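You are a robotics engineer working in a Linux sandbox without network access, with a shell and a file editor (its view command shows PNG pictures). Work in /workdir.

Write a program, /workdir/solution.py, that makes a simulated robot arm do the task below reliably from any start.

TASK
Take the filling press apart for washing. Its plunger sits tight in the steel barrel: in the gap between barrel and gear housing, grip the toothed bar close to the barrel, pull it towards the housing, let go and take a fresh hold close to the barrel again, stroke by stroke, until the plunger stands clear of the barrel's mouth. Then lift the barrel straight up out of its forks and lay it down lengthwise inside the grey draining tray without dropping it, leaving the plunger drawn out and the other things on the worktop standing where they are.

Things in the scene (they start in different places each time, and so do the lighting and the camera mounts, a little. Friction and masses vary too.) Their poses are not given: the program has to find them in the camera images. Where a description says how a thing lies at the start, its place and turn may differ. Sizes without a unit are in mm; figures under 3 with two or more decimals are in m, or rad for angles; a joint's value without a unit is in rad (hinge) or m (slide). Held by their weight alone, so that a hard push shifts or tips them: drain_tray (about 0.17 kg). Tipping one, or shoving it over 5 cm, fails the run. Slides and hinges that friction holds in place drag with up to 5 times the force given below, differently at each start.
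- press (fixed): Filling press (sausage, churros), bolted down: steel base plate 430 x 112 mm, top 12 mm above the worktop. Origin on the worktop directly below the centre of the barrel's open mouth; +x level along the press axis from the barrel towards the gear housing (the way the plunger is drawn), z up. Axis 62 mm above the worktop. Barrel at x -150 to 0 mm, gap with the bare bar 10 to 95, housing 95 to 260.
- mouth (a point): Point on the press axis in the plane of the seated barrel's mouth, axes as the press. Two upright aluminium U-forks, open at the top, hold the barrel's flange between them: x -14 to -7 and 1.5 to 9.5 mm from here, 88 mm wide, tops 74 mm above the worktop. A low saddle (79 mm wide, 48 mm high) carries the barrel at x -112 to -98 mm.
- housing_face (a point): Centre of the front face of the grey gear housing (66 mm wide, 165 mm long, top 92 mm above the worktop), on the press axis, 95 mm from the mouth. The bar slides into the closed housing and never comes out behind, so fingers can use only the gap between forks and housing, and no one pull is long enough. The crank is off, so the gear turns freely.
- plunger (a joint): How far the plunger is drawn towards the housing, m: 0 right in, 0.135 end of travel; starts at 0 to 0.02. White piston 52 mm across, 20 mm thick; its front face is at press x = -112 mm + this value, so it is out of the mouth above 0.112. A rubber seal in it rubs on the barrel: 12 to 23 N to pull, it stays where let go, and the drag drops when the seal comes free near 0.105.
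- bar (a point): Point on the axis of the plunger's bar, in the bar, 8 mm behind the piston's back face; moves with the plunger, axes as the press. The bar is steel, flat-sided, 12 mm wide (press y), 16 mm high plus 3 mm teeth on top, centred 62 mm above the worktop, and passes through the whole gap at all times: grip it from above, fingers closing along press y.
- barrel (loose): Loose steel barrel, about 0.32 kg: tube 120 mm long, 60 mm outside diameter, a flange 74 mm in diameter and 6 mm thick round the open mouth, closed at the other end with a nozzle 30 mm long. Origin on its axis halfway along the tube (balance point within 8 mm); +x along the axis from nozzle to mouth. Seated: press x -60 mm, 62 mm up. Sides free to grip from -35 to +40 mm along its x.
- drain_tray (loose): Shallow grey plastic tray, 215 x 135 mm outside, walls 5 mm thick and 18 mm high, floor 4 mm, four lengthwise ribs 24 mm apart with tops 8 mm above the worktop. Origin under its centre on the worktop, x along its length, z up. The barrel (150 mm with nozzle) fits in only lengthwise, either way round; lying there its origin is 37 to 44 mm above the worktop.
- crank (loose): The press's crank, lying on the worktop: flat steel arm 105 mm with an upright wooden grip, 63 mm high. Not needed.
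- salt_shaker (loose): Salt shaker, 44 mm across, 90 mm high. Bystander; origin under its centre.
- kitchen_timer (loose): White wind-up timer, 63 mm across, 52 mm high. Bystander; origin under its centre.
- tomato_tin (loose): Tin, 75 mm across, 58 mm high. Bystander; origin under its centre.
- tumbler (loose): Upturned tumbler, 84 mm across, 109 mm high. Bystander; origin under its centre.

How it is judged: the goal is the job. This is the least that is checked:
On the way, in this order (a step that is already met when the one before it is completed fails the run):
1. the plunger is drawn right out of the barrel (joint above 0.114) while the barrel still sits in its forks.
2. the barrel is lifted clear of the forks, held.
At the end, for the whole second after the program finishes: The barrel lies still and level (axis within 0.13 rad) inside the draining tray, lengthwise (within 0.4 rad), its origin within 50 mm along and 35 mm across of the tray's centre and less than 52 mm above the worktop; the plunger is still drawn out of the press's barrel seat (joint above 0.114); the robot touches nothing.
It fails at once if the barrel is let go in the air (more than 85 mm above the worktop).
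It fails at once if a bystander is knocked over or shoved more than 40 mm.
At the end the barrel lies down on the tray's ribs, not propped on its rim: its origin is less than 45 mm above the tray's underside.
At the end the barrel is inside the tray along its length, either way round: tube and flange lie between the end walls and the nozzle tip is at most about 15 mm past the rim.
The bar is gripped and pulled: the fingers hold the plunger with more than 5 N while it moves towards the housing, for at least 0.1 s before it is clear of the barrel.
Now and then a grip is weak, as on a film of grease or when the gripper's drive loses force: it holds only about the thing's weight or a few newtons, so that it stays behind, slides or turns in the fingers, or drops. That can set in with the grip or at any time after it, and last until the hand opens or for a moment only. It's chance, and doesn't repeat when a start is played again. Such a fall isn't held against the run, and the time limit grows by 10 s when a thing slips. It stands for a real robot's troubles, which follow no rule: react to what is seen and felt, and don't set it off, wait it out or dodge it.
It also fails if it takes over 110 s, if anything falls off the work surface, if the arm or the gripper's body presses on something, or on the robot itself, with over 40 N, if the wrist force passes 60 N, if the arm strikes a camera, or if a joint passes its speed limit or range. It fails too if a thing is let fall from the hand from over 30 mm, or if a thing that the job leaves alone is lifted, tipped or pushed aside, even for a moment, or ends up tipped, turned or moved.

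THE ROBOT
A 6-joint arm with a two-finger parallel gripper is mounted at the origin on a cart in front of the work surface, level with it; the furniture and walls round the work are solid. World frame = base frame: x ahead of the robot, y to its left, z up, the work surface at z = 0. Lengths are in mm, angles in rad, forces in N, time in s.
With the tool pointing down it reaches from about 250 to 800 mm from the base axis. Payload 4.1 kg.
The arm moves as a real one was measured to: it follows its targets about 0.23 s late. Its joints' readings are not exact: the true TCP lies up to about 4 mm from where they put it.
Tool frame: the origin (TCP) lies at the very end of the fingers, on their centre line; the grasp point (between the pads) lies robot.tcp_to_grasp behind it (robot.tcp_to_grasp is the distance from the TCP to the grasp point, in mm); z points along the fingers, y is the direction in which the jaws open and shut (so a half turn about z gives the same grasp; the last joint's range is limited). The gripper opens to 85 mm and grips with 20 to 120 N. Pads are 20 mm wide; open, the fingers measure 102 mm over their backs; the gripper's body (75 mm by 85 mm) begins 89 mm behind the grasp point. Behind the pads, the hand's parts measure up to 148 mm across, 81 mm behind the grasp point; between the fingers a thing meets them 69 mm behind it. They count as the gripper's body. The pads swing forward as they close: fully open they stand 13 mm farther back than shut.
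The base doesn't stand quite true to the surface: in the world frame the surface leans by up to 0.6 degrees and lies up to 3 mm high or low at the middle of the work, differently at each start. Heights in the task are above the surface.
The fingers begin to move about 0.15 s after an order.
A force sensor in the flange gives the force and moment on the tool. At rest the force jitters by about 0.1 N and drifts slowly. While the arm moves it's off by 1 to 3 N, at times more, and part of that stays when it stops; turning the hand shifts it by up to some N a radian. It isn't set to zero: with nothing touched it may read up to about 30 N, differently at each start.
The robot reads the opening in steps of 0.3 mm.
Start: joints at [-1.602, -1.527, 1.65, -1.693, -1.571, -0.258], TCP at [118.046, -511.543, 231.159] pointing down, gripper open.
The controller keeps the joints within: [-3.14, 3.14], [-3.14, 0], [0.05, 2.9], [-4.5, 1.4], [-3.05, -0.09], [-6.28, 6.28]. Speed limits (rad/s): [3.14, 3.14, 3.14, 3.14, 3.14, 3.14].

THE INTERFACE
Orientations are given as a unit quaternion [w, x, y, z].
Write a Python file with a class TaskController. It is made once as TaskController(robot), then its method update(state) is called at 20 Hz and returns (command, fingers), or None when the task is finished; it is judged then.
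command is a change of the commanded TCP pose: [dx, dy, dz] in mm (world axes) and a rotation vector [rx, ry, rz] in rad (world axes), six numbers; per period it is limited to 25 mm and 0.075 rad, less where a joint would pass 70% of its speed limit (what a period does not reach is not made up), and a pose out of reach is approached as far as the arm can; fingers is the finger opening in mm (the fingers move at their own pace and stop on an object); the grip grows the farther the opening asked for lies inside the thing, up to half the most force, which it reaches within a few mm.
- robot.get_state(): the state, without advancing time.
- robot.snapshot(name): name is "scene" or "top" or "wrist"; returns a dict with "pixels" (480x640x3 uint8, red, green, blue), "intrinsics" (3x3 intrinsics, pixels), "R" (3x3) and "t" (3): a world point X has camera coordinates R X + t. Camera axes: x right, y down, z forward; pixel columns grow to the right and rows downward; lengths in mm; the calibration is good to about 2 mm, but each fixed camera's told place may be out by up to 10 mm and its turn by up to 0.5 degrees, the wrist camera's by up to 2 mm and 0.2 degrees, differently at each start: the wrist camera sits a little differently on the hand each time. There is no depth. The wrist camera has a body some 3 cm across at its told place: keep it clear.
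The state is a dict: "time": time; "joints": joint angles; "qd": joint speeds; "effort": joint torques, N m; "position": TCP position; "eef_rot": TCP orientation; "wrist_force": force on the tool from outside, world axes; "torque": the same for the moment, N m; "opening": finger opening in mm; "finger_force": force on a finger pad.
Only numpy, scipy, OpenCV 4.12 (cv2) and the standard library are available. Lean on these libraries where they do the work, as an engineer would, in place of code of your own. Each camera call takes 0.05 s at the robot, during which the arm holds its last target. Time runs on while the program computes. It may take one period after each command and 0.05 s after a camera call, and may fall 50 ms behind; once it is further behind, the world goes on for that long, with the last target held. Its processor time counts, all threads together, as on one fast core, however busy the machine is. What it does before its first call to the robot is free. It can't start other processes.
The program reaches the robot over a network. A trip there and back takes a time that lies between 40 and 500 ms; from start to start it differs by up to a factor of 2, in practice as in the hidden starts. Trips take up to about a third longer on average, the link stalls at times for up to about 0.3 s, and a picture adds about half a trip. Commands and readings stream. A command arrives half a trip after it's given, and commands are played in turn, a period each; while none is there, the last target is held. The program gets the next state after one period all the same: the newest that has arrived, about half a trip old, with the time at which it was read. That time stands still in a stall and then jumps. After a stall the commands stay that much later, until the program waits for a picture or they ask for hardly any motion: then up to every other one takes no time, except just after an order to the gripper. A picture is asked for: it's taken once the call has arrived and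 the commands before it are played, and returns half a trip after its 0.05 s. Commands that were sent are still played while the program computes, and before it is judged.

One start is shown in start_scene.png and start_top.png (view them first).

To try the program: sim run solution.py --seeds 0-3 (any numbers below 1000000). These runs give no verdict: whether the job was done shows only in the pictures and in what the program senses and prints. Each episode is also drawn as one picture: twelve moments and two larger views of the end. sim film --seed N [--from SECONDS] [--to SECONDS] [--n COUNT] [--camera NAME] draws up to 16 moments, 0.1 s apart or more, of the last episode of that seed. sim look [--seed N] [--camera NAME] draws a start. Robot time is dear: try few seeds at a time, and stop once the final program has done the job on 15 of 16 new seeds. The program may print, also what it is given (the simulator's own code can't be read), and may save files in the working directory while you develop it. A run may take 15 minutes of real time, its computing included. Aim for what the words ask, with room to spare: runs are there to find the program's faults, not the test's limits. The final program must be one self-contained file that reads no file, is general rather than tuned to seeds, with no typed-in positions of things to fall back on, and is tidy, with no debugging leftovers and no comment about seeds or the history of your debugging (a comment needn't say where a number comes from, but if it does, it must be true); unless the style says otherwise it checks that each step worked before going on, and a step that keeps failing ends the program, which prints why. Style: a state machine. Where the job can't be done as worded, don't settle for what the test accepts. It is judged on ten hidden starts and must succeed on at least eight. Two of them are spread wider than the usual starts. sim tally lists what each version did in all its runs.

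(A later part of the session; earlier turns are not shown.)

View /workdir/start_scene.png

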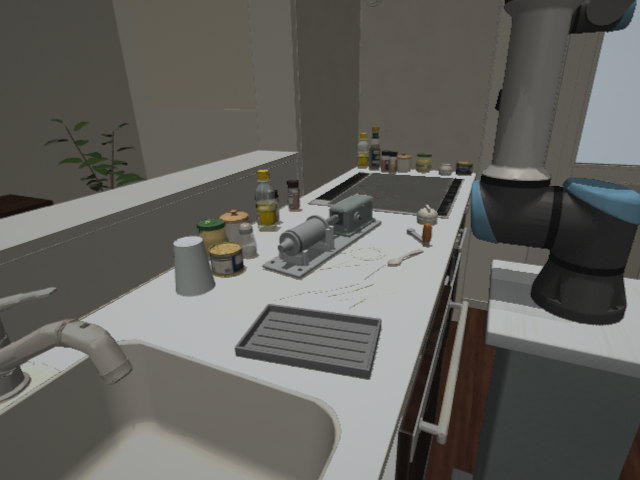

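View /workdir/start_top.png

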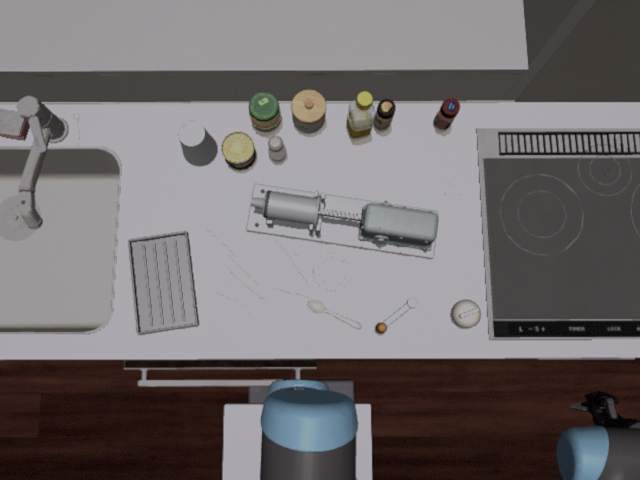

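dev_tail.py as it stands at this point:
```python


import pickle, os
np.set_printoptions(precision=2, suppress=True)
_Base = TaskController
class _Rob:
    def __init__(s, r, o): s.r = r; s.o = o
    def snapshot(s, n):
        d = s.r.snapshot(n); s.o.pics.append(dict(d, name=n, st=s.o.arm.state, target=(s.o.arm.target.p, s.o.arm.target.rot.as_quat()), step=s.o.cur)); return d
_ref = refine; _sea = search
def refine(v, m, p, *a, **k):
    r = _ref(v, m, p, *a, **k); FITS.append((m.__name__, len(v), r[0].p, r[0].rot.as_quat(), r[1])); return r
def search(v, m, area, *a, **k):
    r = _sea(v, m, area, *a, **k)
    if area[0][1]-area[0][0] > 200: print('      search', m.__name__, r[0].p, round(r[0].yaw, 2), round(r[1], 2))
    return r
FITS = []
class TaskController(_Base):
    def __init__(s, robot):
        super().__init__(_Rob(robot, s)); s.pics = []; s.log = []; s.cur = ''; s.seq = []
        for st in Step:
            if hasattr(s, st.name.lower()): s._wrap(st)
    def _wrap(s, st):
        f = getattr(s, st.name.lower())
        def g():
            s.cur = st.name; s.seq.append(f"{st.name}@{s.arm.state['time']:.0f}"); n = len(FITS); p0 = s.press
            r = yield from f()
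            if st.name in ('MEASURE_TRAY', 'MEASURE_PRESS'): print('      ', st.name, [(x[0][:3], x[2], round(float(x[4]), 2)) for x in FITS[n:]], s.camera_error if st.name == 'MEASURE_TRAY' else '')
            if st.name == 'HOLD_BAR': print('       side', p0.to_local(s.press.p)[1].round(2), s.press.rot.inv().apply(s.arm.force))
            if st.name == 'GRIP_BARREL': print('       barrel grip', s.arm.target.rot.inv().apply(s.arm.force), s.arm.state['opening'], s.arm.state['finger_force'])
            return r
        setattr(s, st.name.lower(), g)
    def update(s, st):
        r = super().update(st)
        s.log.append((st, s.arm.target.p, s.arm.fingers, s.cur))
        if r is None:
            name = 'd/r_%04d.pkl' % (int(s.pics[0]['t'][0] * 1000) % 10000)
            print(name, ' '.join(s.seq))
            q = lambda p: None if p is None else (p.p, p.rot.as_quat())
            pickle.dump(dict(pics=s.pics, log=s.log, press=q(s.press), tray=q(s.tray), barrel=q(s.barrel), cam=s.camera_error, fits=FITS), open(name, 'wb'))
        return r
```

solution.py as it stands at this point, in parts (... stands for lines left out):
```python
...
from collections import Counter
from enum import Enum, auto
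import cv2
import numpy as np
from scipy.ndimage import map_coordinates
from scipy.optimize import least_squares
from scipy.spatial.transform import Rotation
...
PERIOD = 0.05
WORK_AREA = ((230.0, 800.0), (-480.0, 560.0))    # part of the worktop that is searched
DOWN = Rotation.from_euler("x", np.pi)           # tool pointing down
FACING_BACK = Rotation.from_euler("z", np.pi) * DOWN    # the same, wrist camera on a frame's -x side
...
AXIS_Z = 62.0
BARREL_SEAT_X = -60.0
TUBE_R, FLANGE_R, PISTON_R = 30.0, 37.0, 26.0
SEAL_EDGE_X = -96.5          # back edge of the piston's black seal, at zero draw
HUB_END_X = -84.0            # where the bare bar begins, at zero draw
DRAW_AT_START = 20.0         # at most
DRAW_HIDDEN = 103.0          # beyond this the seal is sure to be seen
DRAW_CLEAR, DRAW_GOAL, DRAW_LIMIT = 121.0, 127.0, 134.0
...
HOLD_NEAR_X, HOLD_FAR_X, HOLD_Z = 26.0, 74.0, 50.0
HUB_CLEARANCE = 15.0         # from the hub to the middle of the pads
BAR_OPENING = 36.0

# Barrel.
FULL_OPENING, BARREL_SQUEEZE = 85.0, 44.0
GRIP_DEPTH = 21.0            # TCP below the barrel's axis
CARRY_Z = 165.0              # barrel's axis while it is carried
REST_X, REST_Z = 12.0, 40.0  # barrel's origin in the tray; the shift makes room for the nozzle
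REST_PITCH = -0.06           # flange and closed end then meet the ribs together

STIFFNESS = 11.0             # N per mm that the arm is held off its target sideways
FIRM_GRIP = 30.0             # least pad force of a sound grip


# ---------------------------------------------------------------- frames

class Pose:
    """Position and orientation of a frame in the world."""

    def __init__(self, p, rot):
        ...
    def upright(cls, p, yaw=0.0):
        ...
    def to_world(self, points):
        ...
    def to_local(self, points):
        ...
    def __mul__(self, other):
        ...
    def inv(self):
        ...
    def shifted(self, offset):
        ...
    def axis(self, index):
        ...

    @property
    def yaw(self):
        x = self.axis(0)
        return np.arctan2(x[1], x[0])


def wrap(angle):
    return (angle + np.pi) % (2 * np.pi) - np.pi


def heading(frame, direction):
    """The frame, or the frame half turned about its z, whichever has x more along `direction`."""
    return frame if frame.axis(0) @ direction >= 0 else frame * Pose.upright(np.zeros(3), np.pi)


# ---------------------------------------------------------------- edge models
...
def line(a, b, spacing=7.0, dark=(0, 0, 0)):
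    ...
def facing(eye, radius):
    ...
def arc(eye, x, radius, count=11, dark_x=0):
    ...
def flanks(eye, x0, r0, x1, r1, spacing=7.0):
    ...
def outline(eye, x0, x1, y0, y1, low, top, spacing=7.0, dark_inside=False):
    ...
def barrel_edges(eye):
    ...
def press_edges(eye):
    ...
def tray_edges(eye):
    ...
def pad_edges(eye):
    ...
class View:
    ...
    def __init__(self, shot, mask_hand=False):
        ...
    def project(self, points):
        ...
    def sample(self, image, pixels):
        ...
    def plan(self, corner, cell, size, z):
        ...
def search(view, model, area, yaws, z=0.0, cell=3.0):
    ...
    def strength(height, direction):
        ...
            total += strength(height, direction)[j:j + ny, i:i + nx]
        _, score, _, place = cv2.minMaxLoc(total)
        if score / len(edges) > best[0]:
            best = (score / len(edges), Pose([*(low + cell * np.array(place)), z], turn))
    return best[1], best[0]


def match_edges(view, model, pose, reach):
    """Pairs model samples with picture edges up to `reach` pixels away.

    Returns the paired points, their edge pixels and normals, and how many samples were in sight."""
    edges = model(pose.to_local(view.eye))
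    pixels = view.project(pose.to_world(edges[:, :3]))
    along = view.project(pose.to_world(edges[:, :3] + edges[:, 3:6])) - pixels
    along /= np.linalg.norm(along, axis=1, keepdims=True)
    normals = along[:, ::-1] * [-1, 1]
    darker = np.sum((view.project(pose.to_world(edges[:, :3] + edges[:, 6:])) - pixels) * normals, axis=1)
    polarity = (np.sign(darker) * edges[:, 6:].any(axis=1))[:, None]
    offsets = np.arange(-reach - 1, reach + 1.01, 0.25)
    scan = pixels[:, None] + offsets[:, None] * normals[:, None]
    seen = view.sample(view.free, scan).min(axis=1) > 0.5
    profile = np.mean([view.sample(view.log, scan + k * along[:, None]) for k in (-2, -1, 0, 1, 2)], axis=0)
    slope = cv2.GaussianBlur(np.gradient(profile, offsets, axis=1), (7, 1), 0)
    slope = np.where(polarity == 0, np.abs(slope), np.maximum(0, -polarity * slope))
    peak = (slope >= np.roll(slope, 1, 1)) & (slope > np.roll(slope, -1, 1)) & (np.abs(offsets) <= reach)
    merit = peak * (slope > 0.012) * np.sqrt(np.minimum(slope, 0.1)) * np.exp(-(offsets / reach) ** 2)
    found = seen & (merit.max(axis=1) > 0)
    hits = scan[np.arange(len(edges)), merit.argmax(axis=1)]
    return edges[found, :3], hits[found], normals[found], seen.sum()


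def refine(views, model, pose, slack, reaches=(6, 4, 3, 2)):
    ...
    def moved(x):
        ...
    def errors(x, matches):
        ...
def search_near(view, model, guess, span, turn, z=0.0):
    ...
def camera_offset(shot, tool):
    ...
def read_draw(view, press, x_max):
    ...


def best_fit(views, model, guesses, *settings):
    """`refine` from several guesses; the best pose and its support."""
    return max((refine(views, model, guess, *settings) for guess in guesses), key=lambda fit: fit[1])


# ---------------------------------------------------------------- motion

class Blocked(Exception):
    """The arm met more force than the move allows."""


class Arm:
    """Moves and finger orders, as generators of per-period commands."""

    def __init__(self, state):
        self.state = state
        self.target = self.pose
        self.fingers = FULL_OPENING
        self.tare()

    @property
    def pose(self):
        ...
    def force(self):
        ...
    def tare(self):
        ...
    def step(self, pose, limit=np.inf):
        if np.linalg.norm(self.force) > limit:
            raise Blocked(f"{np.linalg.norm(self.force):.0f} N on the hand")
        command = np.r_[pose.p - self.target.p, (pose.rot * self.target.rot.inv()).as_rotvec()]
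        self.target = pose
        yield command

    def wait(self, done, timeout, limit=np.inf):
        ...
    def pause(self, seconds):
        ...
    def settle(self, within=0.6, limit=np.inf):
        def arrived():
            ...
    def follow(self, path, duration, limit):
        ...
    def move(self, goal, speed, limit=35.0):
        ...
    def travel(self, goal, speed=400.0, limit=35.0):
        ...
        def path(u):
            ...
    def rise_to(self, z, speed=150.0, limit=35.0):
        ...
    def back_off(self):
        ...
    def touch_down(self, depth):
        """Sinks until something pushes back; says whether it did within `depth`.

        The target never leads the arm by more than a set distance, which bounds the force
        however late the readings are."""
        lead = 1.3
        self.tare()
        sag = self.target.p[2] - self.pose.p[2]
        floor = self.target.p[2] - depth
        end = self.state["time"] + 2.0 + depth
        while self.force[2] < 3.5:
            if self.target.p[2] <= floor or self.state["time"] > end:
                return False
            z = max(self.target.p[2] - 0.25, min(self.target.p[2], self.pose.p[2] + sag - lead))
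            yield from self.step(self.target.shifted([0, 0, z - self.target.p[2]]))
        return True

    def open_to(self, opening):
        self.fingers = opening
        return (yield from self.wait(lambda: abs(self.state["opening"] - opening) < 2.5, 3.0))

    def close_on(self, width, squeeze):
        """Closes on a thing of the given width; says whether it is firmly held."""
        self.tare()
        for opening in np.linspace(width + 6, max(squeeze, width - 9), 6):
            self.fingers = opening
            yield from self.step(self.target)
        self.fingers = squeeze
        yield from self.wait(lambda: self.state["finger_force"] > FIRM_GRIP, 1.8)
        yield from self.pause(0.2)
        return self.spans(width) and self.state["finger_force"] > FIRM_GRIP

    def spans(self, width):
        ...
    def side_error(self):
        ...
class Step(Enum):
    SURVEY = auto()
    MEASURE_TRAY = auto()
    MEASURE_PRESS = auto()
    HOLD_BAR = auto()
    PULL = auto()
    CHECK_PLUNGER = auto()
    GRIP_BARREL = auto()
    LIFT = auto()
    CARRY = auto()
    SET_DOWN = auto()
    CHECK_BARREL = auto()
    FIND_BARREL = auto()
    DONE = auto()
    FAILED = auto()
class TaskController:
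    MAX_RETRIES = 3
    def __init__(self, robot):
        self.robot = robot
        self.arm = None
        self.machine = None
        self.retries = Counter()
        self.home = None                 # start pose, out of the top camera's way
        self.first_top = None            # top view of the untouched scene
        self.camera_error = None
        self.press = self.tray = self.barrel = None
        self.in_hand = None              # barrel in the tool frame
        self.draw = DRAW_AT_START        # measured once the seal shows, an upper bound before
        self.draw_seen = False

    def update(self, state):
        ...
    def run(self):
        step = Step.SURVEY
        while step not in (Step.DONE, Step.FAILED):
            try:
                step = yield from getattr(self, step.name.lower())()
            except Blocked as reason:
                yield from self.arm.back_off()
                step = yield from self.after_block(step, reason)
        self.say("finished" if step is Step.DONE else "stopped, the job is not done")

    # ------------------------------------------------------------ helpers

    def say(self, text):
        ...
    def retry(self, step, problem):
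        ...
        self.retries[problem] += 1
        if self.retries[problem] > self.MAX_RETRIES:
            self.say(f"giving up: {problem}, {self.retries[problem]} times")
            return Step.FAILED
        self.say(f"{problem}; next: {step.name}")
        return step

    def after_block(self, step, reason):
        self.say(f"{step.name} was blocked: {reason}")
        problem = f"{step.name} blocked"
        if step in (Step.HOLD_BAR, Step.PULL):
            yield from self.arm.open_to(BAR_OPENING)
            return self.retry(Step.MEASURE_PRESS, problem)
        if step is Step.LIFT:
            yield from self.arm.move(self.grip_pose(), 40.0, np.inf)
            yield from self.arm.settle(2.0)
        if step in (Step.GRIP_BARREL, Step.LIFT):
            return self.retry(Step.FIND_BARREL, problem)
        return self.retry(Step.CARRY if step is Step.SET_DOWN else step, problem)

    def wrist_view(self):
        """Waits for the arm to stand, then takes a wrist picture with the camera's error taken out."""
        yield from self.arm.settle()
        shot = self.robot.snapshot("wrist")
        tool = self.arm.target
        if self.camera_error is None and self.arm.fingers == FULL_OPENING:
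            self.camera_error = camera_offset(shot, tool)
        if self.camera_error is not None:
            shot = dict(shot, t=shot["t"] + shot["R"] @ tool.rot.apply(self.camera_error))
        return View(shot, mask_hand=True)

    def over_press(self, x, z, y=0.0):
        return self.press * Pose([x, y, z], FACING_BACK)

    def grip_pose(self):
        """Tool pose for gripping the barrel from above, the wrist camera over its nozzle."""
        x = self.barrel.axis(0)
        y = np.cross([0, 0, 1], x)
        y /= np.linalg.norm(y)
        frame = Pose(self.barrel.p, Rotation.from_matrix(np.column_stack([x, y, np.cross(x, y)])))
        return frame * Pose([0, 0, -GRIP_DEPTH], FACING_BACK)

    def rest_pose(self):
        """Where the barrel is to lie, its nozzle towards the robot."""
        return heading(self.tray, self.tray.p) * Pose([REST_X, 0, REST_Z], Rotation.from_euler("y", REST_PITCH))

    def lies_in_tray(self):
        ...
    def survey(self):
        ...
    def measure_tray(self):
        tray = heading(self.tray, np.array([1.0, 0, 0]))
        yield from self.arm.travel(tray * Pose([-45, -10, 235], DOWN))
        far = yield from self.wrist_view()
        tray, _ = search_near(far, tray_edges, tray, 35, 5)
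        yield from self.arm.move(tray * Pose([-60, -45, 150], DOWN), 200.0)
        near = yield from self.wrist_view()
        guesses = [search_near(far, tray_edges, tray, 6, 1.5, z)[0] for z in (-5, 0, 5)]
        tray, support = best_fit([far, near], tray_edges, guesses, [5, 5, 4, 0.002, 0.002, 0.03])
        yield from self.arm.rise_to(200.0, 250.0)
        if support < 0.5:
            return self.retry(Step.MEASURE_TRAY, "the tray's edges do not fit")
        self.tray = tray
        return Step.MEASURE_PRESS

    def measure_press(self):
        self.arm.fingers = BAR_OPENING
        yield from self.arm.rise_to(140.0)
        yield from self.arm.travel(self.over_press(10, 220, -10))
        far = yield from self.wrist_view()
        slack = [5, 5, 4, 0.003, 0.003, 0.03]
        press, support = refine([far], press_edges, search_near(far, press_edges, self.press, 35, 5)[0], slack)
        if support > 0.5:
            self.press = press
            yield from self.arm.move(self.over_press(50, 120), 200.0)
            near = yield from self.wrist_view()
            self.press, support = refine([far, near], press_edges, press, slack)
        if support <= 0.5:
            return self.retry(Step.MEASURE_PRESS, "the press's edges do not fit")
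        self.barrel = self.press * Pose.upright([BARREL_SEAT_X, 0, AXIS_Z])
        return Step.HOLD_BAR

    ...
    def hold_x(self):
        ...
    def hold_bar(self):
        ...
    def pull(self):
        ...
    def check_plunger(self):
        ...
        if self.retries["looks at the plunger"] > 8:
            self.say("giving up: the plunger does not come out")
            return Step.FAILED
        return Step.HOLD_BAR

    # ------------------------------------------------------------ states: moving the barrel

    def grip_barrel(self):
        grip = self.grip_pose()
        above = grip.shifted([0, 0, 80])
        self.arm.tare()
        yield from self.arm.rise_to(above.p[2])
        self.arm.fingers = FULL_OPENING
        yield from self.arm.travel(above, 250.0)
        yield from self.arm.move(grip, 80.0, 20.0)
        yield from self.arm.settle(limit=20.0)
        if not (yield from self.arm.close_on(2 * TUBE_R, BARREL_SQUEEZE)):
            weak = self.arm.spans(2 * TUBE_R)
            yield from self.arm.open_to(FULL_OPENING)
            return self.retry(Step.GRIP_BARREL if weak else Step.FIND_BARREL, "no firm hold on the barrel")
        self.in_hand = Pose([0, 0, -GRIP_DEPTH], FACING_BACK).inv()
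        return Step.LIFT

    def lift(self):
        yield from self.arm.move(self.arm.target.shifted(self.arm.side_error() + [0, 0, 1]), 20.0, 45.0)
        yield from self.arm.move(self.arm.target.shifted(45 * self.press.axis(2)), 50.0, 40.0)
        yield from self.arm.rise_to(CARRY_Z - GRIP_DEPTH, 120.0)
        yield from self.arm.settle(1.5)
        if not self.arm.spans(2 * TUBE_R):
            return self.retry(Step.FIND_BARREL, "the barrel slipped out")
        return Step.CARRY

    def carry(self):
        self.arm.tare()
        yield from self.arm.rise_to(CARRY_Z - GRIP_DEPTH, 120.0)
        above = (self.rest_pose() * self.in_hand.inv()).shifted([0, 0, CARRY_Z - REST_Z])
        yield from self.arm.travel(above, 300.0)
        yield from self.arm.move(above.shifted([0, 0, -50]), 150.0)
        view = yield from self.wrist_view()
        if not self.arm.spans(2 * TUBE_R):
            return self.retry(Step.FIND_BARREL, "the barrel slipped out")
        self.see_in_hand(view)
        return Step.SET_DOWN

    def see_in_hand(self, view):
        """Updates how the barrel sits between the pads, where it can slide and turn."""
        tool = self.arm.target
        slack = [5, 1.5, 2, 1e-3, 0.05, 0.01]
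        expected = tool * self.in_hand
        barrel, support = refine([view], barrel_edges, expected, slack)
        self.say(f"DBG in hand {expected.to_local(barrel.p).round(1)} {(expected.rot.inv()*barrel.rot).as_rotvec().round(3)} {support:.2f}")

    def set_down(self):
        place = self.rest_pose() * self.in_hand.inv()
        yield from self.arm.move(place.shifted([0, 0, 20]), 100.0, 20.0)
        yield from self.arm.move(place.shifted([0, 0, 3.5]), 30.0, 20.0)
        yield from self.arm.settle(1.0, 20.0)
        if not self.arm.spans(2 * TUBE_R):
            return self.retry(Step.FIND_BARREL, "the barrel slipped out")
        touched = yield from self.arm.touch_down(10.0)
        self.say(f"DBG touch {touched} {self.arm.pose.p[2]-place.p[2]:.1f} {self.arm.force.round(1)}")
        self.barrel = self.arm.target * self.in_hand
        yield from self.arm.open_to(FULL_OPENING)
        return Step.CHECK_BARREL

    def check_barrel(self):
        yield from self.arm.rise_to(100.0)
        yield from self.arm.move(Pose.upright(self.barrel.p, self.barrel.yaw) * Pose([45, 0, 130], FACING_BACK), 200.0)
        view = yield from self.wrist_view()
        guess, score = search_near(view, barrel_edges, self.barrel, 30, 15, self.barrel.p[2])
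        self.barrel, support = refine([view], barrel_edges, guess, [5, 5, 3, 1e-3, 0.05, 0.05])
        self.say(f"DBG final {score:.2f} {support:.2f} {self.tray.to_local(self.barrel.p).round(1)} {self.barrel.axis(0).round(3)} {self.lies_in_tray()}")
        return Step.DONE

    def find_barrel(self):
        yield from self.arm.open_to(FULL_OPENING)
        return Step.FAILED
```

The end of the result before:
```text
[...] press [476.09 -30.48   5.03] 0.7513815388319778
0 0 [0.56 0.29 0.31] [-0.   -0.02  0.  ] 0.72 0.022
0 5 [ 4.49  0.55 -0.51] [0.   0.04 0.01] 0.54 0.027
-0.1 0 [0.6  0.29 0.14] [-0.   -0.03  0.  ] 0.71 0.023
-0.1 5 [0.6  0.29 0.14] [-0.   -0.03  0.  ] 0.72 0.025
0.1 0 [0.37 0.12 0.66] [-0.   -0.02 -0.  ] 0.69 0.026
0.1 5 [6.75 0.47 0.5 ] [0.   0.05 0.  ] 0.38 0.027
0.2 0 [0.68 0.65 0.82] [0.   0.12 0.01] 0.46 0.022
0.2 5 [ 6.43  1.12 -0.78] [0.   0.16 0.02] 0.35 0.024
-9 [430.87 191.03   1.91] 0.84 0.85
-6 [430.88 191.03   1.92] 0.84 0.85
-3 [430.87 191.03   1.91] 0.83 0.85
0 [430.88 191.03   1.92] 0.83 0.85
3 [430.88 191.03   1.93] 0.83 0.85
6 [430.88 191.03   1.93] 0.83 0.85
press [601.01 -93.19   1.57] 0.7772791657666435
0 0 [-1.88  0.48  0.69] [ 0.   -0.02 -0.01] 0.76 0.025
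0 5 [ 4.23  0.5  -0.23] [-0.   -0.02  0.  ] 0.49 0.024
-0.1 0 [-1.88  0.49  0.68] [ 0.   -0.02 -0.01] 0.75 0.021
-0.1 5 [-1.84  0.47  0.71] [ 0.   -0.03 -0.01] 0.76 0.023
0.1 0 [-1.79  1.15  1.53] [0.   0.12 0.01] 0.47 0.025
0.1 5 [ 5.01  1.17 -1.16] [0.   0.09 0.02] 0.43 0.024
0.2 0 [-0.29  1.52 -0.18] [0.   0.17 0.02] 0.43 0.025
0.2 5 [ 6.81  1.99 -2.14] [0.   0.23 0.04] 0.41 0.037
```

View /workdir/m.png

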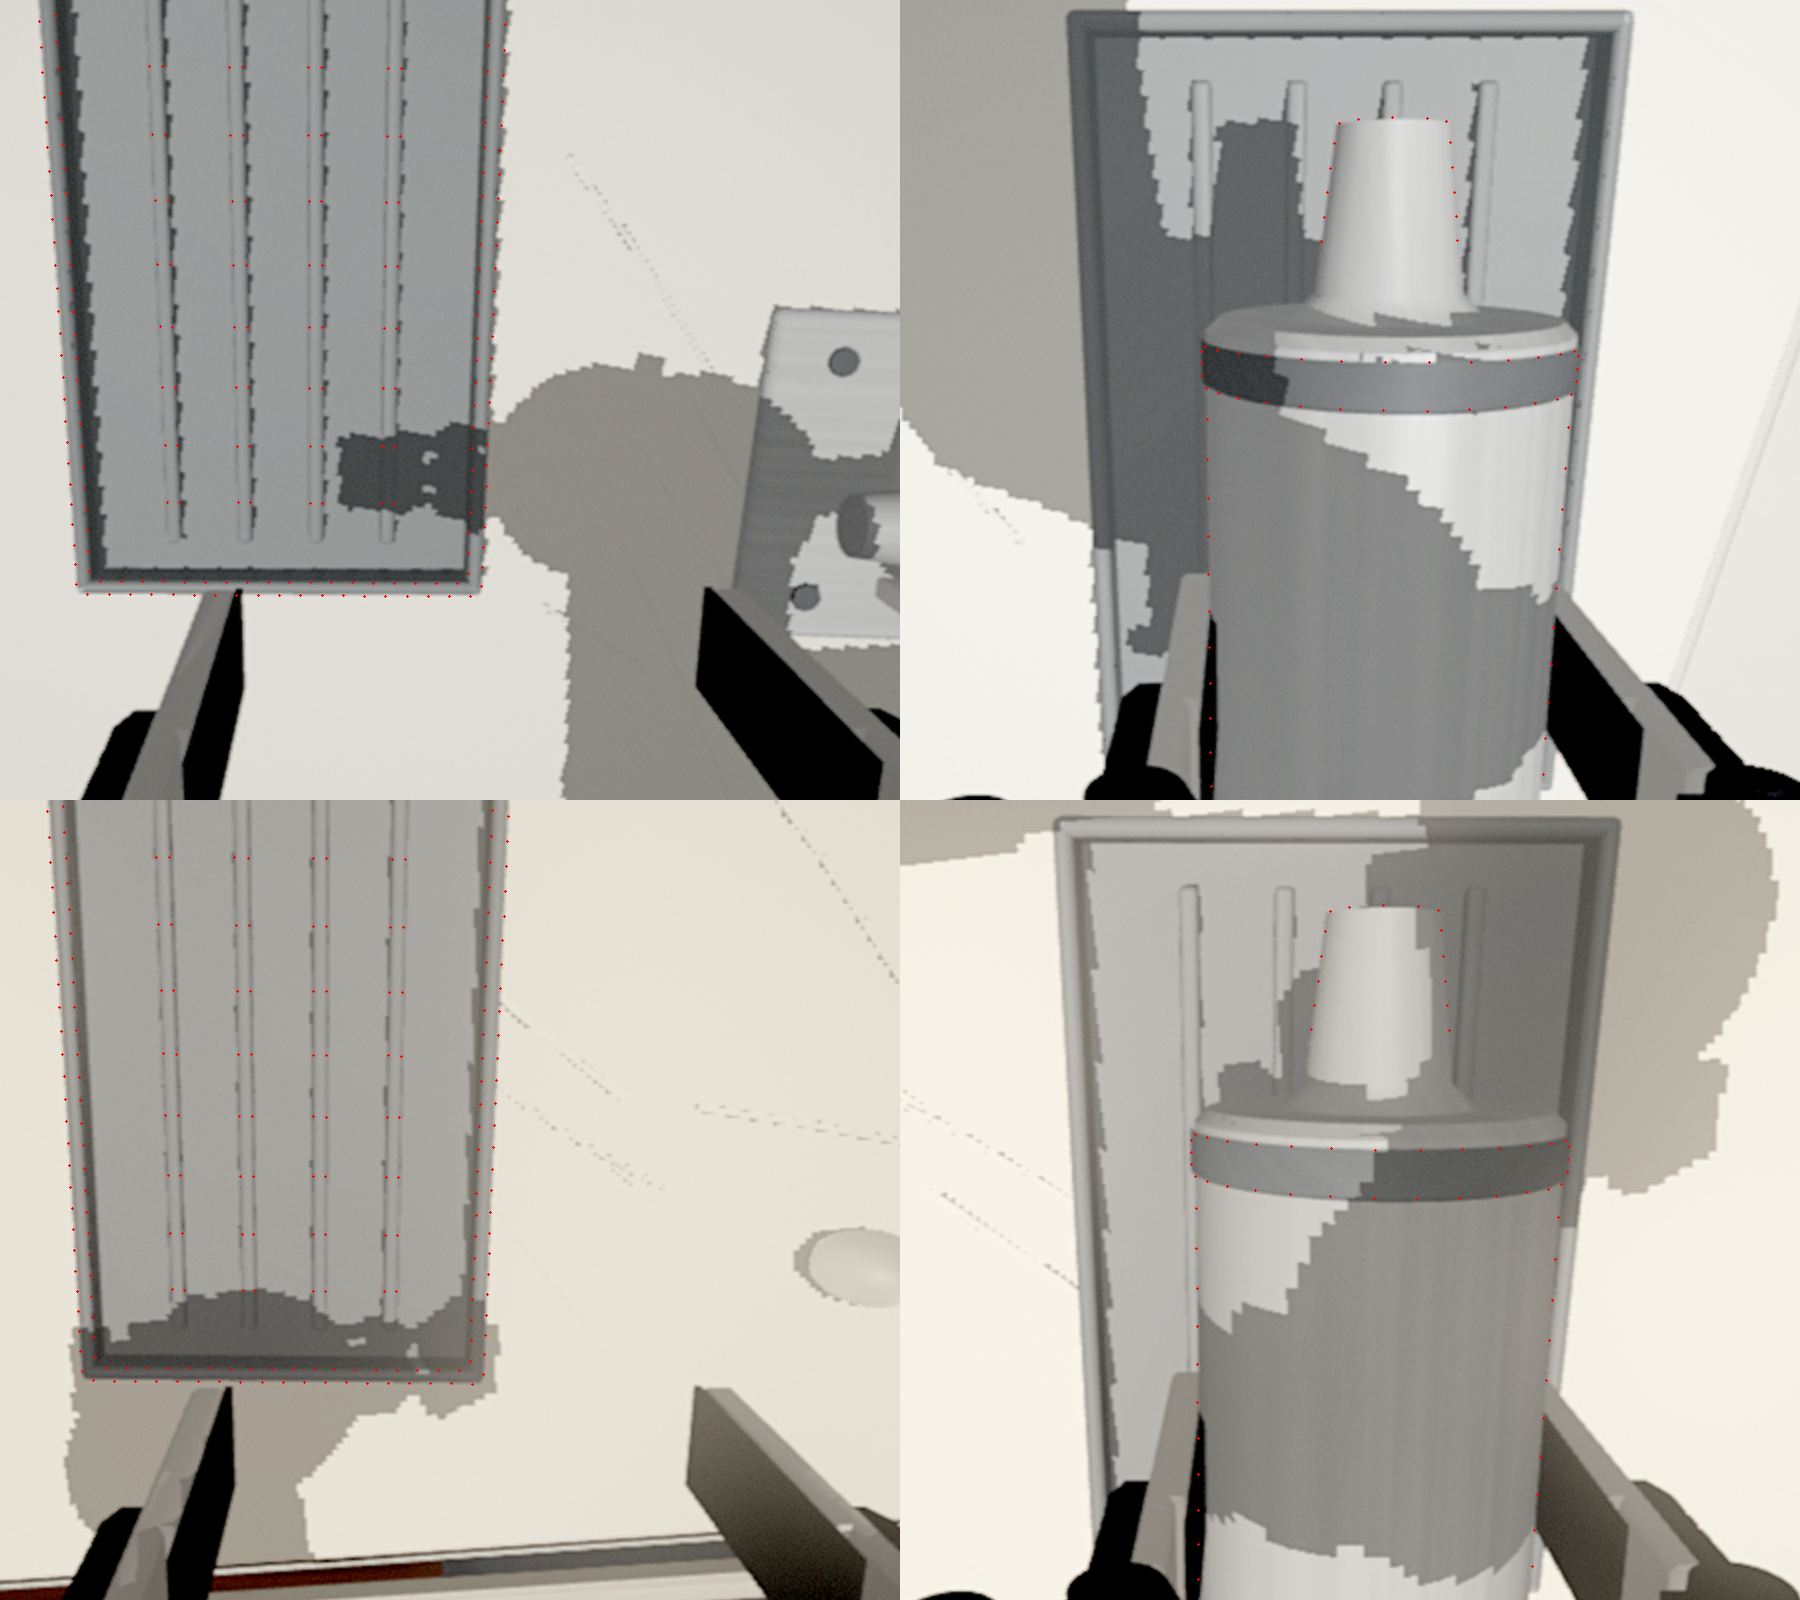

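```bash
cd /workdir; python3 - <<'E'
s=open('solution.py').read()
def rep(a,b):
    global s
    assert s.count(a)==1,(s.count(a),a)
    s=s.replace(a,b)
rep("REST_X, REST_Z = 12.0, 40.0 ","REST_X, REST_Z = 12.0, 41.0 ")
rep('''REST_PITCH = -0.06           # flange and closed end then meet the ribs together
''','''REST_PITCH = -0.06           # flange and closed end then meet the ribs together
FEEL_FROM = 7.0              # height above the ribs from which the barrel is lowered by feel
MAX_HAND_TILT = 0.9          # to level a barrel that has turned in the fingers
''')
rep('''FIRM_GRIP = 30.0             # least pad force of a sound grip
''','''FIRM_GRIP = 30.0             # least pad force of a sound grip
GOOD_FIT = 0.5               # least support of a believable edge fit
''')
# split out the edge sampling
rep('''def match_edges(view, model, pose, reach):''','''def project_edges(view, edges, pose):
    """Pixels, unit normals and polarity (+1: darker along the normal, 0: unknown) of model samples."""
    pixels, ahead, darker = (view.project(pose.to_world(edges[:, :3] + step))
                             for step in (0, edges[:, 3:6], edges[:, 6:]))
    normals = (ahead - pixels)[:, ::-1] * [-1, 1]
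    normals /= np.linalg.norm(normals, axis=1, keepdims=True)
    return pixels, normals, np.sign(np.sum((darker - pixels) * normals, axis=1)) * edges[:, 6:].any(axis=1)


def contrast(change, polarity):
    """A brightness change along the normals, counted only where it goes the expected way."""
    return np.where(polarity == 0, np.abs(change), np.maximum(0, -polarity * change))


def match_edges(view, model, pose, reach):''')
a=s.index("    pixels = view.project(pose.to_world(edges[:, :3]))\n    along"); b=s.index("    offsets = np.arange(-reach")
s=s[:a]+'''    pixels, normals, polarity = project_edges(view, edges, pose)
    along = normals[:, ::-1] * [1, -1]
'''+s[b:]
rep('''    slope = cv2.GaussianBlur(np.gradient(profile, offsets, axis=1), (7, 1), 0)
    slope = np.where(polarity == 0, np.abs(slope), np.maximum(0, -polarity * slope))
''','''    slope = contrast(cv2.GaussianBlur(np.gradient(profile, offsets, axis=1), (7, 1), 0), polarity[:, None])
''')
rep('''

# ---------------------------------------------------------------- motion
''','''

def search_in_hand(view, nominal):
    """The likeliest poses of a barrel that has slid and turned between the pads."""
    x, z = np.meshgrid(np.arange(-36, 36.1, 1.5), np.arange(-18, 4.1, 2))
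    slides = nominal.rot.apply(np.column_stack([x.ravel(), np.zeros(x.size), z.ravel()]))
    ranked = []
    for pitch in np.arange(-1.5, 1.51, 0.05):
        turned = nominal * pitched(pitch)
        edges = barrel_edges(turned.to_local(view.eye))
        _, normals, polarity = project_edges(view, edges, turned)
        pixels = view.project(turned.to_world(edges[:, :3]) + slides[:, None])
        change = view.sample(view.log, pixels + 2.5 * normals) - view.sample(view.log, pixels - 2.5 * normals)
        scores = np.sum(np.minimum(contrast(change, polarity), 0.25) * view.sample(view.free, pixels), axis=1)
        ranked.append((scores.max(), turned.shifted(slides[scores.argmax()])))
    return [pose for _, pose in sorted(ranked, key=lambda r: -r[0])[:8]]


def overhang(barrel):
    """How much lower a tilted barrel's lowest point is than it would be at the resting pitch."""
    def depth(rise):
        rims = ((60.0, FLANGE_R), (-60.0, TUBE_R), (-90.0, 9.0))
        return max(radius * np.sqrt(1 - rise ** 2) - x * rise for x, radius in rims)
    return max(0.0, depth(barrel.axis(0)[2]) - depth(-np.sin(REST_PITCH)))


# ---------------------------------------------------------------- motion
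''')
rep('''def heading(frame''','''def pitched(angle, p=(0, 0, 0)):
    return Pose(p, Rotation.from_euler("y", angle))


def heading(frame''')
rep('''    """The arm met more force than the move allows."""
''','''    """The arm met more force than the move allows."""


class Dropped(Exception):
    """The fingers have closed on nothing while carrying."""
''')
rep('''        self.fingers = FULL_OPENING
        self.tare()
''','''        self.fingers = FULL_OPENING
        self.carrying = False
        self.tare()
''')
rep('''        if np.linalg.norm(self.force) > limit:''','''        if self.carrying and self.state["opening"] < self.fingers + 4:
            self.carrying = False
            raise Dropped
        if np.linalg.norm(self.force) > limit:''')
rep("while self.force[2] < 3.5:","while self.force[2] < 5.0:")
rep('''    def open_to(self, opening):
        self.fingers = opening''','''    def open_to(self, opening):
        self.carrying = False
        self.fingers = opening''')
rep('''        return self.spans(width) and self.state["finger_force"] > FIRM_GRIP
''','''        return self.spans(width) and self.state["finger_force"] > FIRM_GRIP
''')
rep('''                step = yield from self.after_block(step, reason)
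''','''                step = yield from self.after_block(step, reason)
            except Dropped:
                step = yield from self.after_drop(step)
''')
a=s.index("    def after_block"); b=s.index("    def wrist_view")
s=s[:a]+'''    def after_block(self, step, reason):
        self.say(f"{step.name}: {reason}")
        yield from self.arm.back_off()
        problem = f"{step.name} was blocked"
        if step in (Step.HOLD_BAR, Step.PULL):
            yield from self.arm.open_to(BAR_OPENING)
            return self.retry(Step.MEASURE_PRESS, problem)
        if step is Step.LIFT:
            yield from self.arm.move(self.grip_pose(), 40.0, np.inf)
            yield from self.arm.settle(2.0)
            yield from self.arm.open_to(FULL_OPENING)
        if step in (Step.GRIP_BARREL, Step.LIFT):
            return self.retry(Step.CHECK_BARREL, problem)
        return self.retry(Step.CARRY if step is Step.SET_DOWN else step, problem)

    def after_drop(self, step):
        """Looks for the barrel under the hand if it was lost over the forks or the tray, else everywhere."""
        self.arm.fingers = FULL_OPENING
        if step is Step.SET_DOWN:
            self.barrel = self.rest_pose()
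            yield from self.arm.move(self.arm.pose, 400.0, np.inf)
        yield from self.arm.open_to(FULL_OPENING)
        return self.retry(Step.FIND_BARREL if step is Step.CARRY else Step.CHECK_BARREL, "the barrel slipped out")

'''+s[b:]
rep('''            except Blocked as reason:
                yield from self.arm.back_off()
                step = yield from self.after_block(step, reason)
            except Dropped:
                step = yield from self.after_drop(step)
''','''            except Blocked as reason:
                handler = self.after_block(step, reason)
            except Dropped:
                handler = self.after_drop(step)
            else:
                handler = None
''')
rep('''        step = Step.SURVEY
        while step not in (Step.DONE, Step.FAILED):
            try:
                step = yield from getattr(self, step.name.lower())()
''','''        step, handler = Step.SURVEY, None
        while step not in (Step.DONE, Step.FAILED):
            try:
                step = yield from handler or getattr(self, step.name.lower())()
''')
rep("Pose([REST_X, 0, REST_Z], Rotation.from_euler(\"y\", REST_PITCH))","pitched(REST_PITCH, [REST_X, 0, REST_Z])")
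rep("return frame * Pose([0, 0, -GRIP_DEPTH], FACING_BACK)","return frame * GRIP")
rep('''def wrap(angle):''','''GRIP = Pose([0, 0, -GRIP_DEPTH], FACING_BACK)    # tool in the frame of the barrel it has just gripped


def wrap(angle):''')
rep('''        yield from self.arm.move(tray * Pose([-60, -45, 150], DOWN), 200.0)''','''        yield from self.arm.move(tray * Pose([-70, -70, 165], DOWN), 200.0)''')
rep("tray * Pose([-45, -10, 235], DOWN)","tray * Pose([-35, 20, 235], DOWN)")
rep("guesses = [search_near(far, tray_edges, tray, 6, 1.5, z)[0] for z in (-5, 0, 5)]","guesses = [search_near(far, tray_edges, tray, 6, 1.5, z)[0] for z in (-4, 4)]")
rep("if support < 0.5:\n            return self.retry(Step.MEASURE_TRAY","if support < GOOD_FIT:\n            return self.retry(Step.MEASURE_TRAY")
rep("if support > 0.5:","if support >= GOOD_FIT:")
rep("if support <= 0.5:","if support < GOOD_FIT:")
a=s.index("    def grip_barrel")
s=s[:a]+'''    def grip_barrel(self):
        grip = self.grip_pose()
        above = grip * Pose.upright([0, 0, -80])
        self.arm.tare()
        yield from self.arm.rise_to(above.p[2])
        self.arm.fingers = FULL_OPENING
        yield from self.arm.travel(above, 250.0)
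        yield from self.arm.move(grip, 80.0, 20.0)
        yield from self.arm.settle(limit=20.0)
        if not (yield from self.arm.close_on(2 * TUBE_R, BARREL_SQUEEZE)):
            weak = self.arm.spans(2 * TUBE_R)
            yield from self.arm.open_to(FULL_OPENING)
            return self.retry(Step.GRIP_BARREL if weak else Step.CHECK_BARREL, "no firm hold on the barrel")
        self.arm.carrying = True
        self.in_hand = GRIP.inv()
        return Step.LIFT

    def lift(self):
        yield from self.arm.move(self.arm.target.shifted(self.arm.side_error() + [0, 0, 1]), 20.0, 45.0)
        yield from self.arm.move(self.arm.target.shifted(45 * self.press.axis(2)), 50.0, 40.0)
        yield from self.arm.rise_to(CARRY_Z - GRIP_DEPTH, 120.0)
        yield from self.look_in_hand()
        return Step.CARRY

    def look_in_hand(self):
        """Updates how the barrel sits between the pads; says whether that could be seen."""
        view = yield from self.wrist_view()
        tool = self.arm.target
        slack = [5, 1.5, 2, 1e-3, 0.05, 0.01]
        expected = tool * self.in_hand
        barrel, support = refine([view], barrel_edges, expected, slack, (10, 6, 4, 2))
        if support < GOOD_FIT + 0.1:
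            guesses = [barrel, *search_in_hand(view, tool * GRIP.inv())]
            barrel, support = best_fit([view], barrel_edges, guesses, slack)
        yield from self.arm.step(tool)
        if support < GOOD_FIT - 0.1:
            self.say("the barrel is not clearly seen in the hand")
            return False
        change = expected.inv() * barrel
        if np.linalg.norm(change.p) > 4 or change.rot.magnitude() > 0.08:
            self.say(f"the barrel has moved in the hand: {np.linalg.norm(change.p):.0f} mm, "
                     f"{change.rot.magnitude():.2f} rad")
            self.in_hand = tool.inv() * barrel
        return True

    def over_tray(self, z):
        """Tool pose that holds the barrel at height z over its place, as level as the hand's tilt allows."""
        turn = (GRIP * self.in_hand).rot.as_rotvec()[1]
        barrel = self.rest_pose() * pitched(turn - np.clip(turn, -MAX_HAND_TILT, MAX_HAND_TILT))
        return barrel.shifted([0, 0, z - REST_Z + overhang(barrel)]) * self.in_hand.inv()

    def carry(self):
        self.arm.tare()
        held = self.arm.target * self.in_hand
        yield from self.arm.rise_to(self.arm.target.p[2] + CARRY_Z + overhang(held) - held.p[2], 120.0)
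        yield from self.arm.travel(self.over_tray(CARRY_Z), 300.0)
        for _ in range(2):
            before = self.in_hand
            yield from self.arm.move(self.over_tray(CARRY_Z - 50), 150.0)
            self.seen_in_hand = yield from self.look_in_hand()
            if self.in_hand is before:
                break
        return Step.SET_DOWN

    def set_down(self):
        held = self.arm.target * self.in_hand
        place = self.arm.target.shifted(self.rest_pose().p - held.p)
        margin = FEEL_FROM + overhang(held) + (0 if self.seen_in_hand else 25)
        self.arm.tare()
        yield from self.arm.move(place.shifted([0, 0, margin + 15]), 100.0, 12.0)
        yield from self.arm.move(place.shifted([0, 0, margin]), 25.0, 12.0)
        yield from self.arm.settle(0.8, 12.0)
        if not (yield from self.arm.touch_down(margin + FEEL_FROM)):
            self.say("no touch felt at the height of the ribs")
        self.barrel = self.rest_pose()
        if not (yield from self.arm.open_to(FULL_OPENING)):
            self.say("giving up: the fingers do not open")
            return Step.FAILED
        return Step.CHECK_BARREL

    def check_barrel(self):
        """Measures the loose barrel near its supposed place, and picks it up again unless it lies in the tray."""
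        place = Pose.upright([*self.barrel.p[:2], self.press.p[2]], self.barrel.yaw)
        self.arm.tare()
        yield from self.arm.move(self.arm.target * Pose.upright([0, 0, -max(0, 110 - self.arm.target.p[2])]), 150.0)
        yield from self.arm.travel(place * Pose([35, 10, 200], FACING_BACK))
        views = [(yield from self.wrist_view())]
        found = [search_near(views[0], barrel_edges, way, 45, 15, place.p[2] + z)
                 for way in (place, heading(place, -place.axis(0))) for z in (34, 42, 52, 62, 75)]
        guesses = [pose for pose, _ in sorted(found, key=lambda f: -f[1])[:4]]
        slack = [5, 5, 4, 1e-3, 0.08, 0.05]
        barrel, support = best_fit(views, barrel_edges, guesses, slack)
        if support >= GOOD_FIT - 0.1:
            yield from self.arm.move(place * Pose([35, -60, 170], FACING_BACK), 200.0)
            views.append((yield from self.wrist_view()))
            barrel, support = best_fit(views, barrel_edges, [barrel, *guesses], slack)
        if support < GOOD_FIT - 0.1:
            return self.retry(Step.FIND_BARREL, "the barrel is not where it was expected")
        self.barrel = barrel
        if np.linalg.norm(barrel.p - self.tray.p) < 150:
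            guess, _ = search_near(views[0], tray_edges, self.tray, 30, 10, self.tray.p[2])
            tray, support = refine(views, tray_edges, guess, [5, 5, 0.1, 1e-4, 1e-4, 0.03])
            self.tray = tray if support >= GOOD_FIT - 0.1 else self.tray
        if self.lies_in_tray():
            return Step.DONE
        if not 280 < np.hypot(*barrel.p[:2]) < 780:
            self.say("giving up: the barrel lies out of reach")
            return Step.FAILED
        return self.retry(Step.GRIP_BARREL, "the barrel does not lie in the tray")

    def find_barrel(self):
        """Clears the top camera's view and searches wherever the picture has changed since the start."""
        self.arm.tare()
        yield from self.arm.rise_to(200.0, 250.0)
        yield from self.arm.travel(self.home)
        yield from self.arm.settle(20.0)
        view = View(self.robot.snapshot("top"))
        changed = (cv2.blur(np.abs(view.log - self.first_top.log), (3, 3)) > 0.08).astype(np.uint8)
        view.free &= cv2.dilate(changed, np.ones((11, 11), np.uint8))
        barrel, score = search(view, barrel_edges, WORK_AREA, np.radians(np.arange(0, 360, 5)), 42.0)
        if score > 0.55:
            self.barrel = barrel
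        else:
            self.barrel = self.press * Pose.upright([BARREL_SEAT_X, 0, AXIS_Z])
        return Step.CHECK_BARREL
'''
rep('''        self.in_hand = None              # barrel in the tool frame
''','''        self.in_hand = None              # barrel in the tool frame
        self.seen_in_hand = False
''')
open('solution.py','w').write(s)

d=open('dev_tail.py').read()
d=d.replace("            return r\n        setattr","""            if st.name in ('LIFT', 'CARRY'): print('       in hand', [round(float(x[4]), 2) for x in FITS[n:]])
            if st.name == 'SET_DOWN':
                z = [l[0]['position'][2] for l in s.log if l[3] == 'SET_DOWN' and l[2] < 80][-1]; print('       touch at', round(z - (s.rest_pose() * s.in_hand.inv()).p[2], 1))
            if st.name == 'CHECK_BARREL': print('       final', [round(float(x[4]), 2) for x in FITS[n:]], heading(s.tray, s.barrel.axis(0)).to_local(s.barrel.p), heading(s.tray, s.barrel.axis(0)).rot.inv().apply(s.barrel.axis(0)), 'tray moved', s.tray.p - t0.p)
            if st.name == 'CARRY': s.dump()
            return r
        setattr""").replace("p0 = s.press","p0 = s.press; t0 = s.tray")
d=d.replace("""        if r is None:
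            name""","""        if r is None: print(s.dump(), ' '.join(s.seq))
        return r
    def dump(s):
        if 1:
            name""").replace("            print(name, ' '.join(s.seq))\n","").replace("'wb'))\n        return r","'wb'))\n        return name")
open('dev_tail.py','w').write(d)
E
cat solution.py dev_tail.py > dev.py; sim run dev.py --seeds 2-5
```

```text
seed 2: ran (65.38 s, 3.38 s of it while the program computed)
  peaks (forces smoothed over 0.04 s; joint_speed as a share of its limit): {'wrist_N': 17.2, 'joint_speed': 0.5}
  printed:
          search press_edges [587. -96.   0.] -1.99 0.9
          search tray_edges [536. 264.   0.] 3.09 0.99
           MEASURE_TRAY [('pad', array([500.13, 285.54, 235.06]), 0.81), ('tra', array([525.38, 261.33,   2.05]), 0.84), ('tra', array([525.38, 261.33,   2.06]), 0.84)] [-1.95  0.37 -0.  ]
           MEASURE_PRESS [('pre', array([ 581.15, -101.38,    1.35]), 0.85), ('pre', array([ 581.21, -101.68,    0.69]), 0.82)] 
           side -0.87 [ 1.04 -9.58  9.06]
     21.5 s  stroke of 48 mm, 8 N at its end
           side 0.0 [-0.14  0.04  3.7 ]
     27.2 s  stroke of 48 mm, 9 N at its end
     27.8 s  piston still in the barrel
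           side 0.05 [-0.58  0.59  3.45]
     32.9 s  stroke of 31 mm, 6 N at its end
     33.6 s  plunger drawn 128 mm
     39.8 s  no firm hold on the barrel; next: GRIP_BARREL
           barrel grip [ 0.15 -0.31  0.04] 84.24 0.0
           barrel grip [ -0.46  -5.33 -11.78] 56.94 62.538723684847355
           in hand [0.82]
           in hand [0.73]
           touch at 0.8
           final [0.67, 0.77, 0.82, 0.66, 0.77, 0.68, 0.77, 0.77, 0.53, 0.72] [ 9.84 -0.67 41.02] [ 1.   -0.    0.09] tray moved [3.09 2.53 0.78]
     63.2 s  finished
    d/r_8657.pkl SURVEY@0 MEASURE_TRAY@0 MEASURE_PRESS@11 HOLD_BAR@15 PULL@19 CHECK_PLUNGER@22 HOLD_BAR@22 PULL@25 CHECK_PLUNGER@28 HOLD_BAR@28 PULL@31 CHECK_PLUNGER@34 GRIP_BARREL@34 GRIP_BARREL@40 LIFT@44 CARRY@48 SET_DOWN@53 CHECK_BARREL@58
seed 3: ran (55.28 s, 2.8 s of it while the program computed)
  peaks (forces smoothed over 0.04 s; joint_speed as a share of its limit): {'wrist_N': 30.78, 'joint_speed': 0.49}
  printed:
          search press_edges [479. -18.   0.] -1.57 0.9
          search tray_edges [503. 240.   0.] 3.09 0.97
           MEASURE_TRAY [('pad', array([468.71, 261.76, 235.9 ]), 0.86), ('tra', array([501.13, 249.39,  -0.68]), 0.76), ('tra', array([501.13, 249.39,  -0.66]), 0.76)] [-0.38  0.07 -0.  ]
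           MEASURE_PRESS [('pre', array([478.91, -12.23,   0.13]), 0.81), ('pre', array([479.25, -12.41,  -0.4 ]), 0.77)] 
           side -0.57 [-1.56 -6.31  9.81]
     19.7 s  stroke of 48 mm, 13 N at its end
           side -0.06 [-0.88 -0.7   4.87]
     24.9 s  stroke of 48 mm, 13 N at its end
     25.5 s  piston still in the barrel
           side 0.1 [-0.67  1.05  4.2 ]
     30.1 s  stroke of 31 mm, 24 N at its end
     30.7 s  plunger drawn 134 mm
           barrel grip [  0.66  -4.14 -14.79] 56.94 60.63422049354017
           in hand [0.77]
           in hand [0.78]
           touch at 1.6
           final [0.83, 0.8, 0.82, 0.69, 0.76, 0.75, 0.74, 0.74, 0.5, 0.66] [ 9.   -0.49 42.69] [ 1.   -0.01  0.1 ] tray moved [4.1  1.28 0.41]
     53.3 s  finished
    d/r_7240.pkl SURVEY@0 MEASURE_TRAY@0 MEASURE_PRESS@9 HOLD_BAR@14 PULL@18 CHECK_PLUNGER@20 HOLD_BAR@20 PULL@23 CHECK_PLUNGER@26 HOLD_BAR@26 PULL@28 CHECK_PLUNGER@31 GRIP_BARREL@31 LIFT@36 CARRY@40 SET_DOWN@44 CHECK_BARREL@49
seed 4: ran (65.68 s, 2.39 s of it while the program computed)
  peaks (forces smoothed over 0.04 s; joint_speed as a share of its limit): {'wrist_N': 59.13, 'joint_speed': 0.49}
  printed:
          search press_edges [524.  27.   0.] -1.26 0.86
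          search tray_edges [401. 315.   0.] 3.09 0.99
           MEASURE_TRAY [('pad', array([366.39, 336.49, 233.19]), 0.56), ('tra', array([407.06, 314.55,   2.1 ]), 0.78), ('tra', array([407.05, 314.55,   2.1 ]), 0.79)] [-0.69  0.35  0.  ]
           MEASURE_PRESS [('pre', array([532.51,  24.5 ,   4.17]), 0.81), ('pre', array([532.88,  24.26,   3.6 ]), 0.78)] 
           side -0.15 [-1.5  -1.61  5.53]
     20.1 s  stroke of 48 mm, 12 N at its end
           side -0.09 [-0.94 -1.02  4.96]
     25.3 s  stroke of 48 mm, 7 N at its end
     26.0 s  piston still in the barrel
           side 0.06 [-0.68  0.61  3.47]
     30.6 s  PULL: 51 N on the hand
     31.5 s  PULL was blocked; next: MEASURE_PRESS
           MEASURE_PRESS [('pre', array([533.  ,  23.78,   3.17]), 0.76), ('pre', array([533.14,  23.81,   3.29]), 0.77)] 
           side -0.13 [-1.74 -1.43  4.08]
     40.3 s  stroke of 0 mm, 2 N at its end
     40.9 s  plunger drawn 133 mm
           barrel grip [  2.57  -2.54 -11.65] 56.94 61.971433855360374
           in hand [0.79]
           in hand [0.77]
           touch at 1.8
           final [0.8, 0.83, 0.74, 0.64, 0.8, 0.71, 0.67, 0.55, 0.52, 0.69] [10.27  0.17 41.61] [ 1.   -0.    0.09] tray moved [2.29 0.95 0.25]
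     63.7 s  finished
    d/r_5992.pkl SURVEY@0 MEASURE_TRAY@0 MEASURE_PRESS@9 HOLD_BAR@14 PULL@18 CHECK_PLUNGER@21 HOLD_BAR@21 PULL@23 CHECK_PLUNGER@26 HOLD_BAR@26 PULL@29 MEASURE_PRESS@32 HOLD_BAR@36 PULL@40 CHECK_PLUNGER@41 GRIP_BARREL@41 LIFT@46 CARRY@50 SET_DOWN@54 CHECK_BARREL@59
seed 5: ran (54.79 s, 2.01 s of it while the program computed)
  peaks (forces smoothed over 0.04 s; joint_speed as a share of its limit): {'wrist_N': 15.72, 'joint_speed': 0.52}
  printed:
          search press_edges [ 662. -132.    0.] -1.5 0.85
          search tray_edges [548. 312.   0.] 3.09 0.96
           MEASURE_TRAY [('pad', array([514.92, 333.25, 234.7 ]), 0.82), ('tra', array([548.55, 314.47,   1.91]), 0.78), ('tra', array([548.54, 314.47,   1.93]), 0.78)] [0.85 0.51 0.  ]
           MEASURE_PRESS [('pre', array([ 668.62, -132.95,    0.65]), 0.85), ('pre', array([ 668.98, -133.14,   -0.21]), 0.8)] 
           side -0.55 [-1.31 -6.04  5.92]
     19.5 s  stroke of 48 mm, 10 N at its end
           side -0.08 [-0.57 -0.83  3.35]
     24.6 s  stroke of 48 mm, 10 N at its end
     25.3 s  piston still in the barrel
           side 0.01 [-0.6   0.11  2.93]
     29.8 s  stroke of 31 mm, 7 N at its end
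     30.4 s  plunger drawn 122 mm
           barrel grip [  1.24  -3.63 -10.11] 56.94 63.23827523081718
           in hand [0.81]
           in hand [0.77]
           touch at 1.3
           final [0.78, 0.8, 0.79, 0.63, 0.8, 0.53, 0.76, 0.7, 0.49, 0.65] [14.29 -0.13 41.22] [1.   0.   0.08] tray moved [-1.43  2.31  0.96]
     52.9 s  finished
    d/r_1023.pkl SURVEY@0 MEASURE_TRAY@0 MEASURE_PRESS@9 HOLD_BAR@14 PULL@18 CHECK_PLUNGER@20 HOLD_BAR@20 PULL@23 CHECK_PLUNGER@25 HOLD_BAR@25 PULL@28 CHECK_PLUNGER@30 GRIP_BARREL@30 LIFT@36 CARRY@40 SET_DOWN@44 CHECK_BARREL@48
seed 2 drawn, picture: /workdir/pics/film_10_2.png
seed 3 drawn, picture: /workdir/pics/film_10_3.png
seed 4 drawn, picture: /workdir/pics/film_10_4.png
seed 5 drawn, picture: /workdir/pics/film_10_5.png
4 run
```

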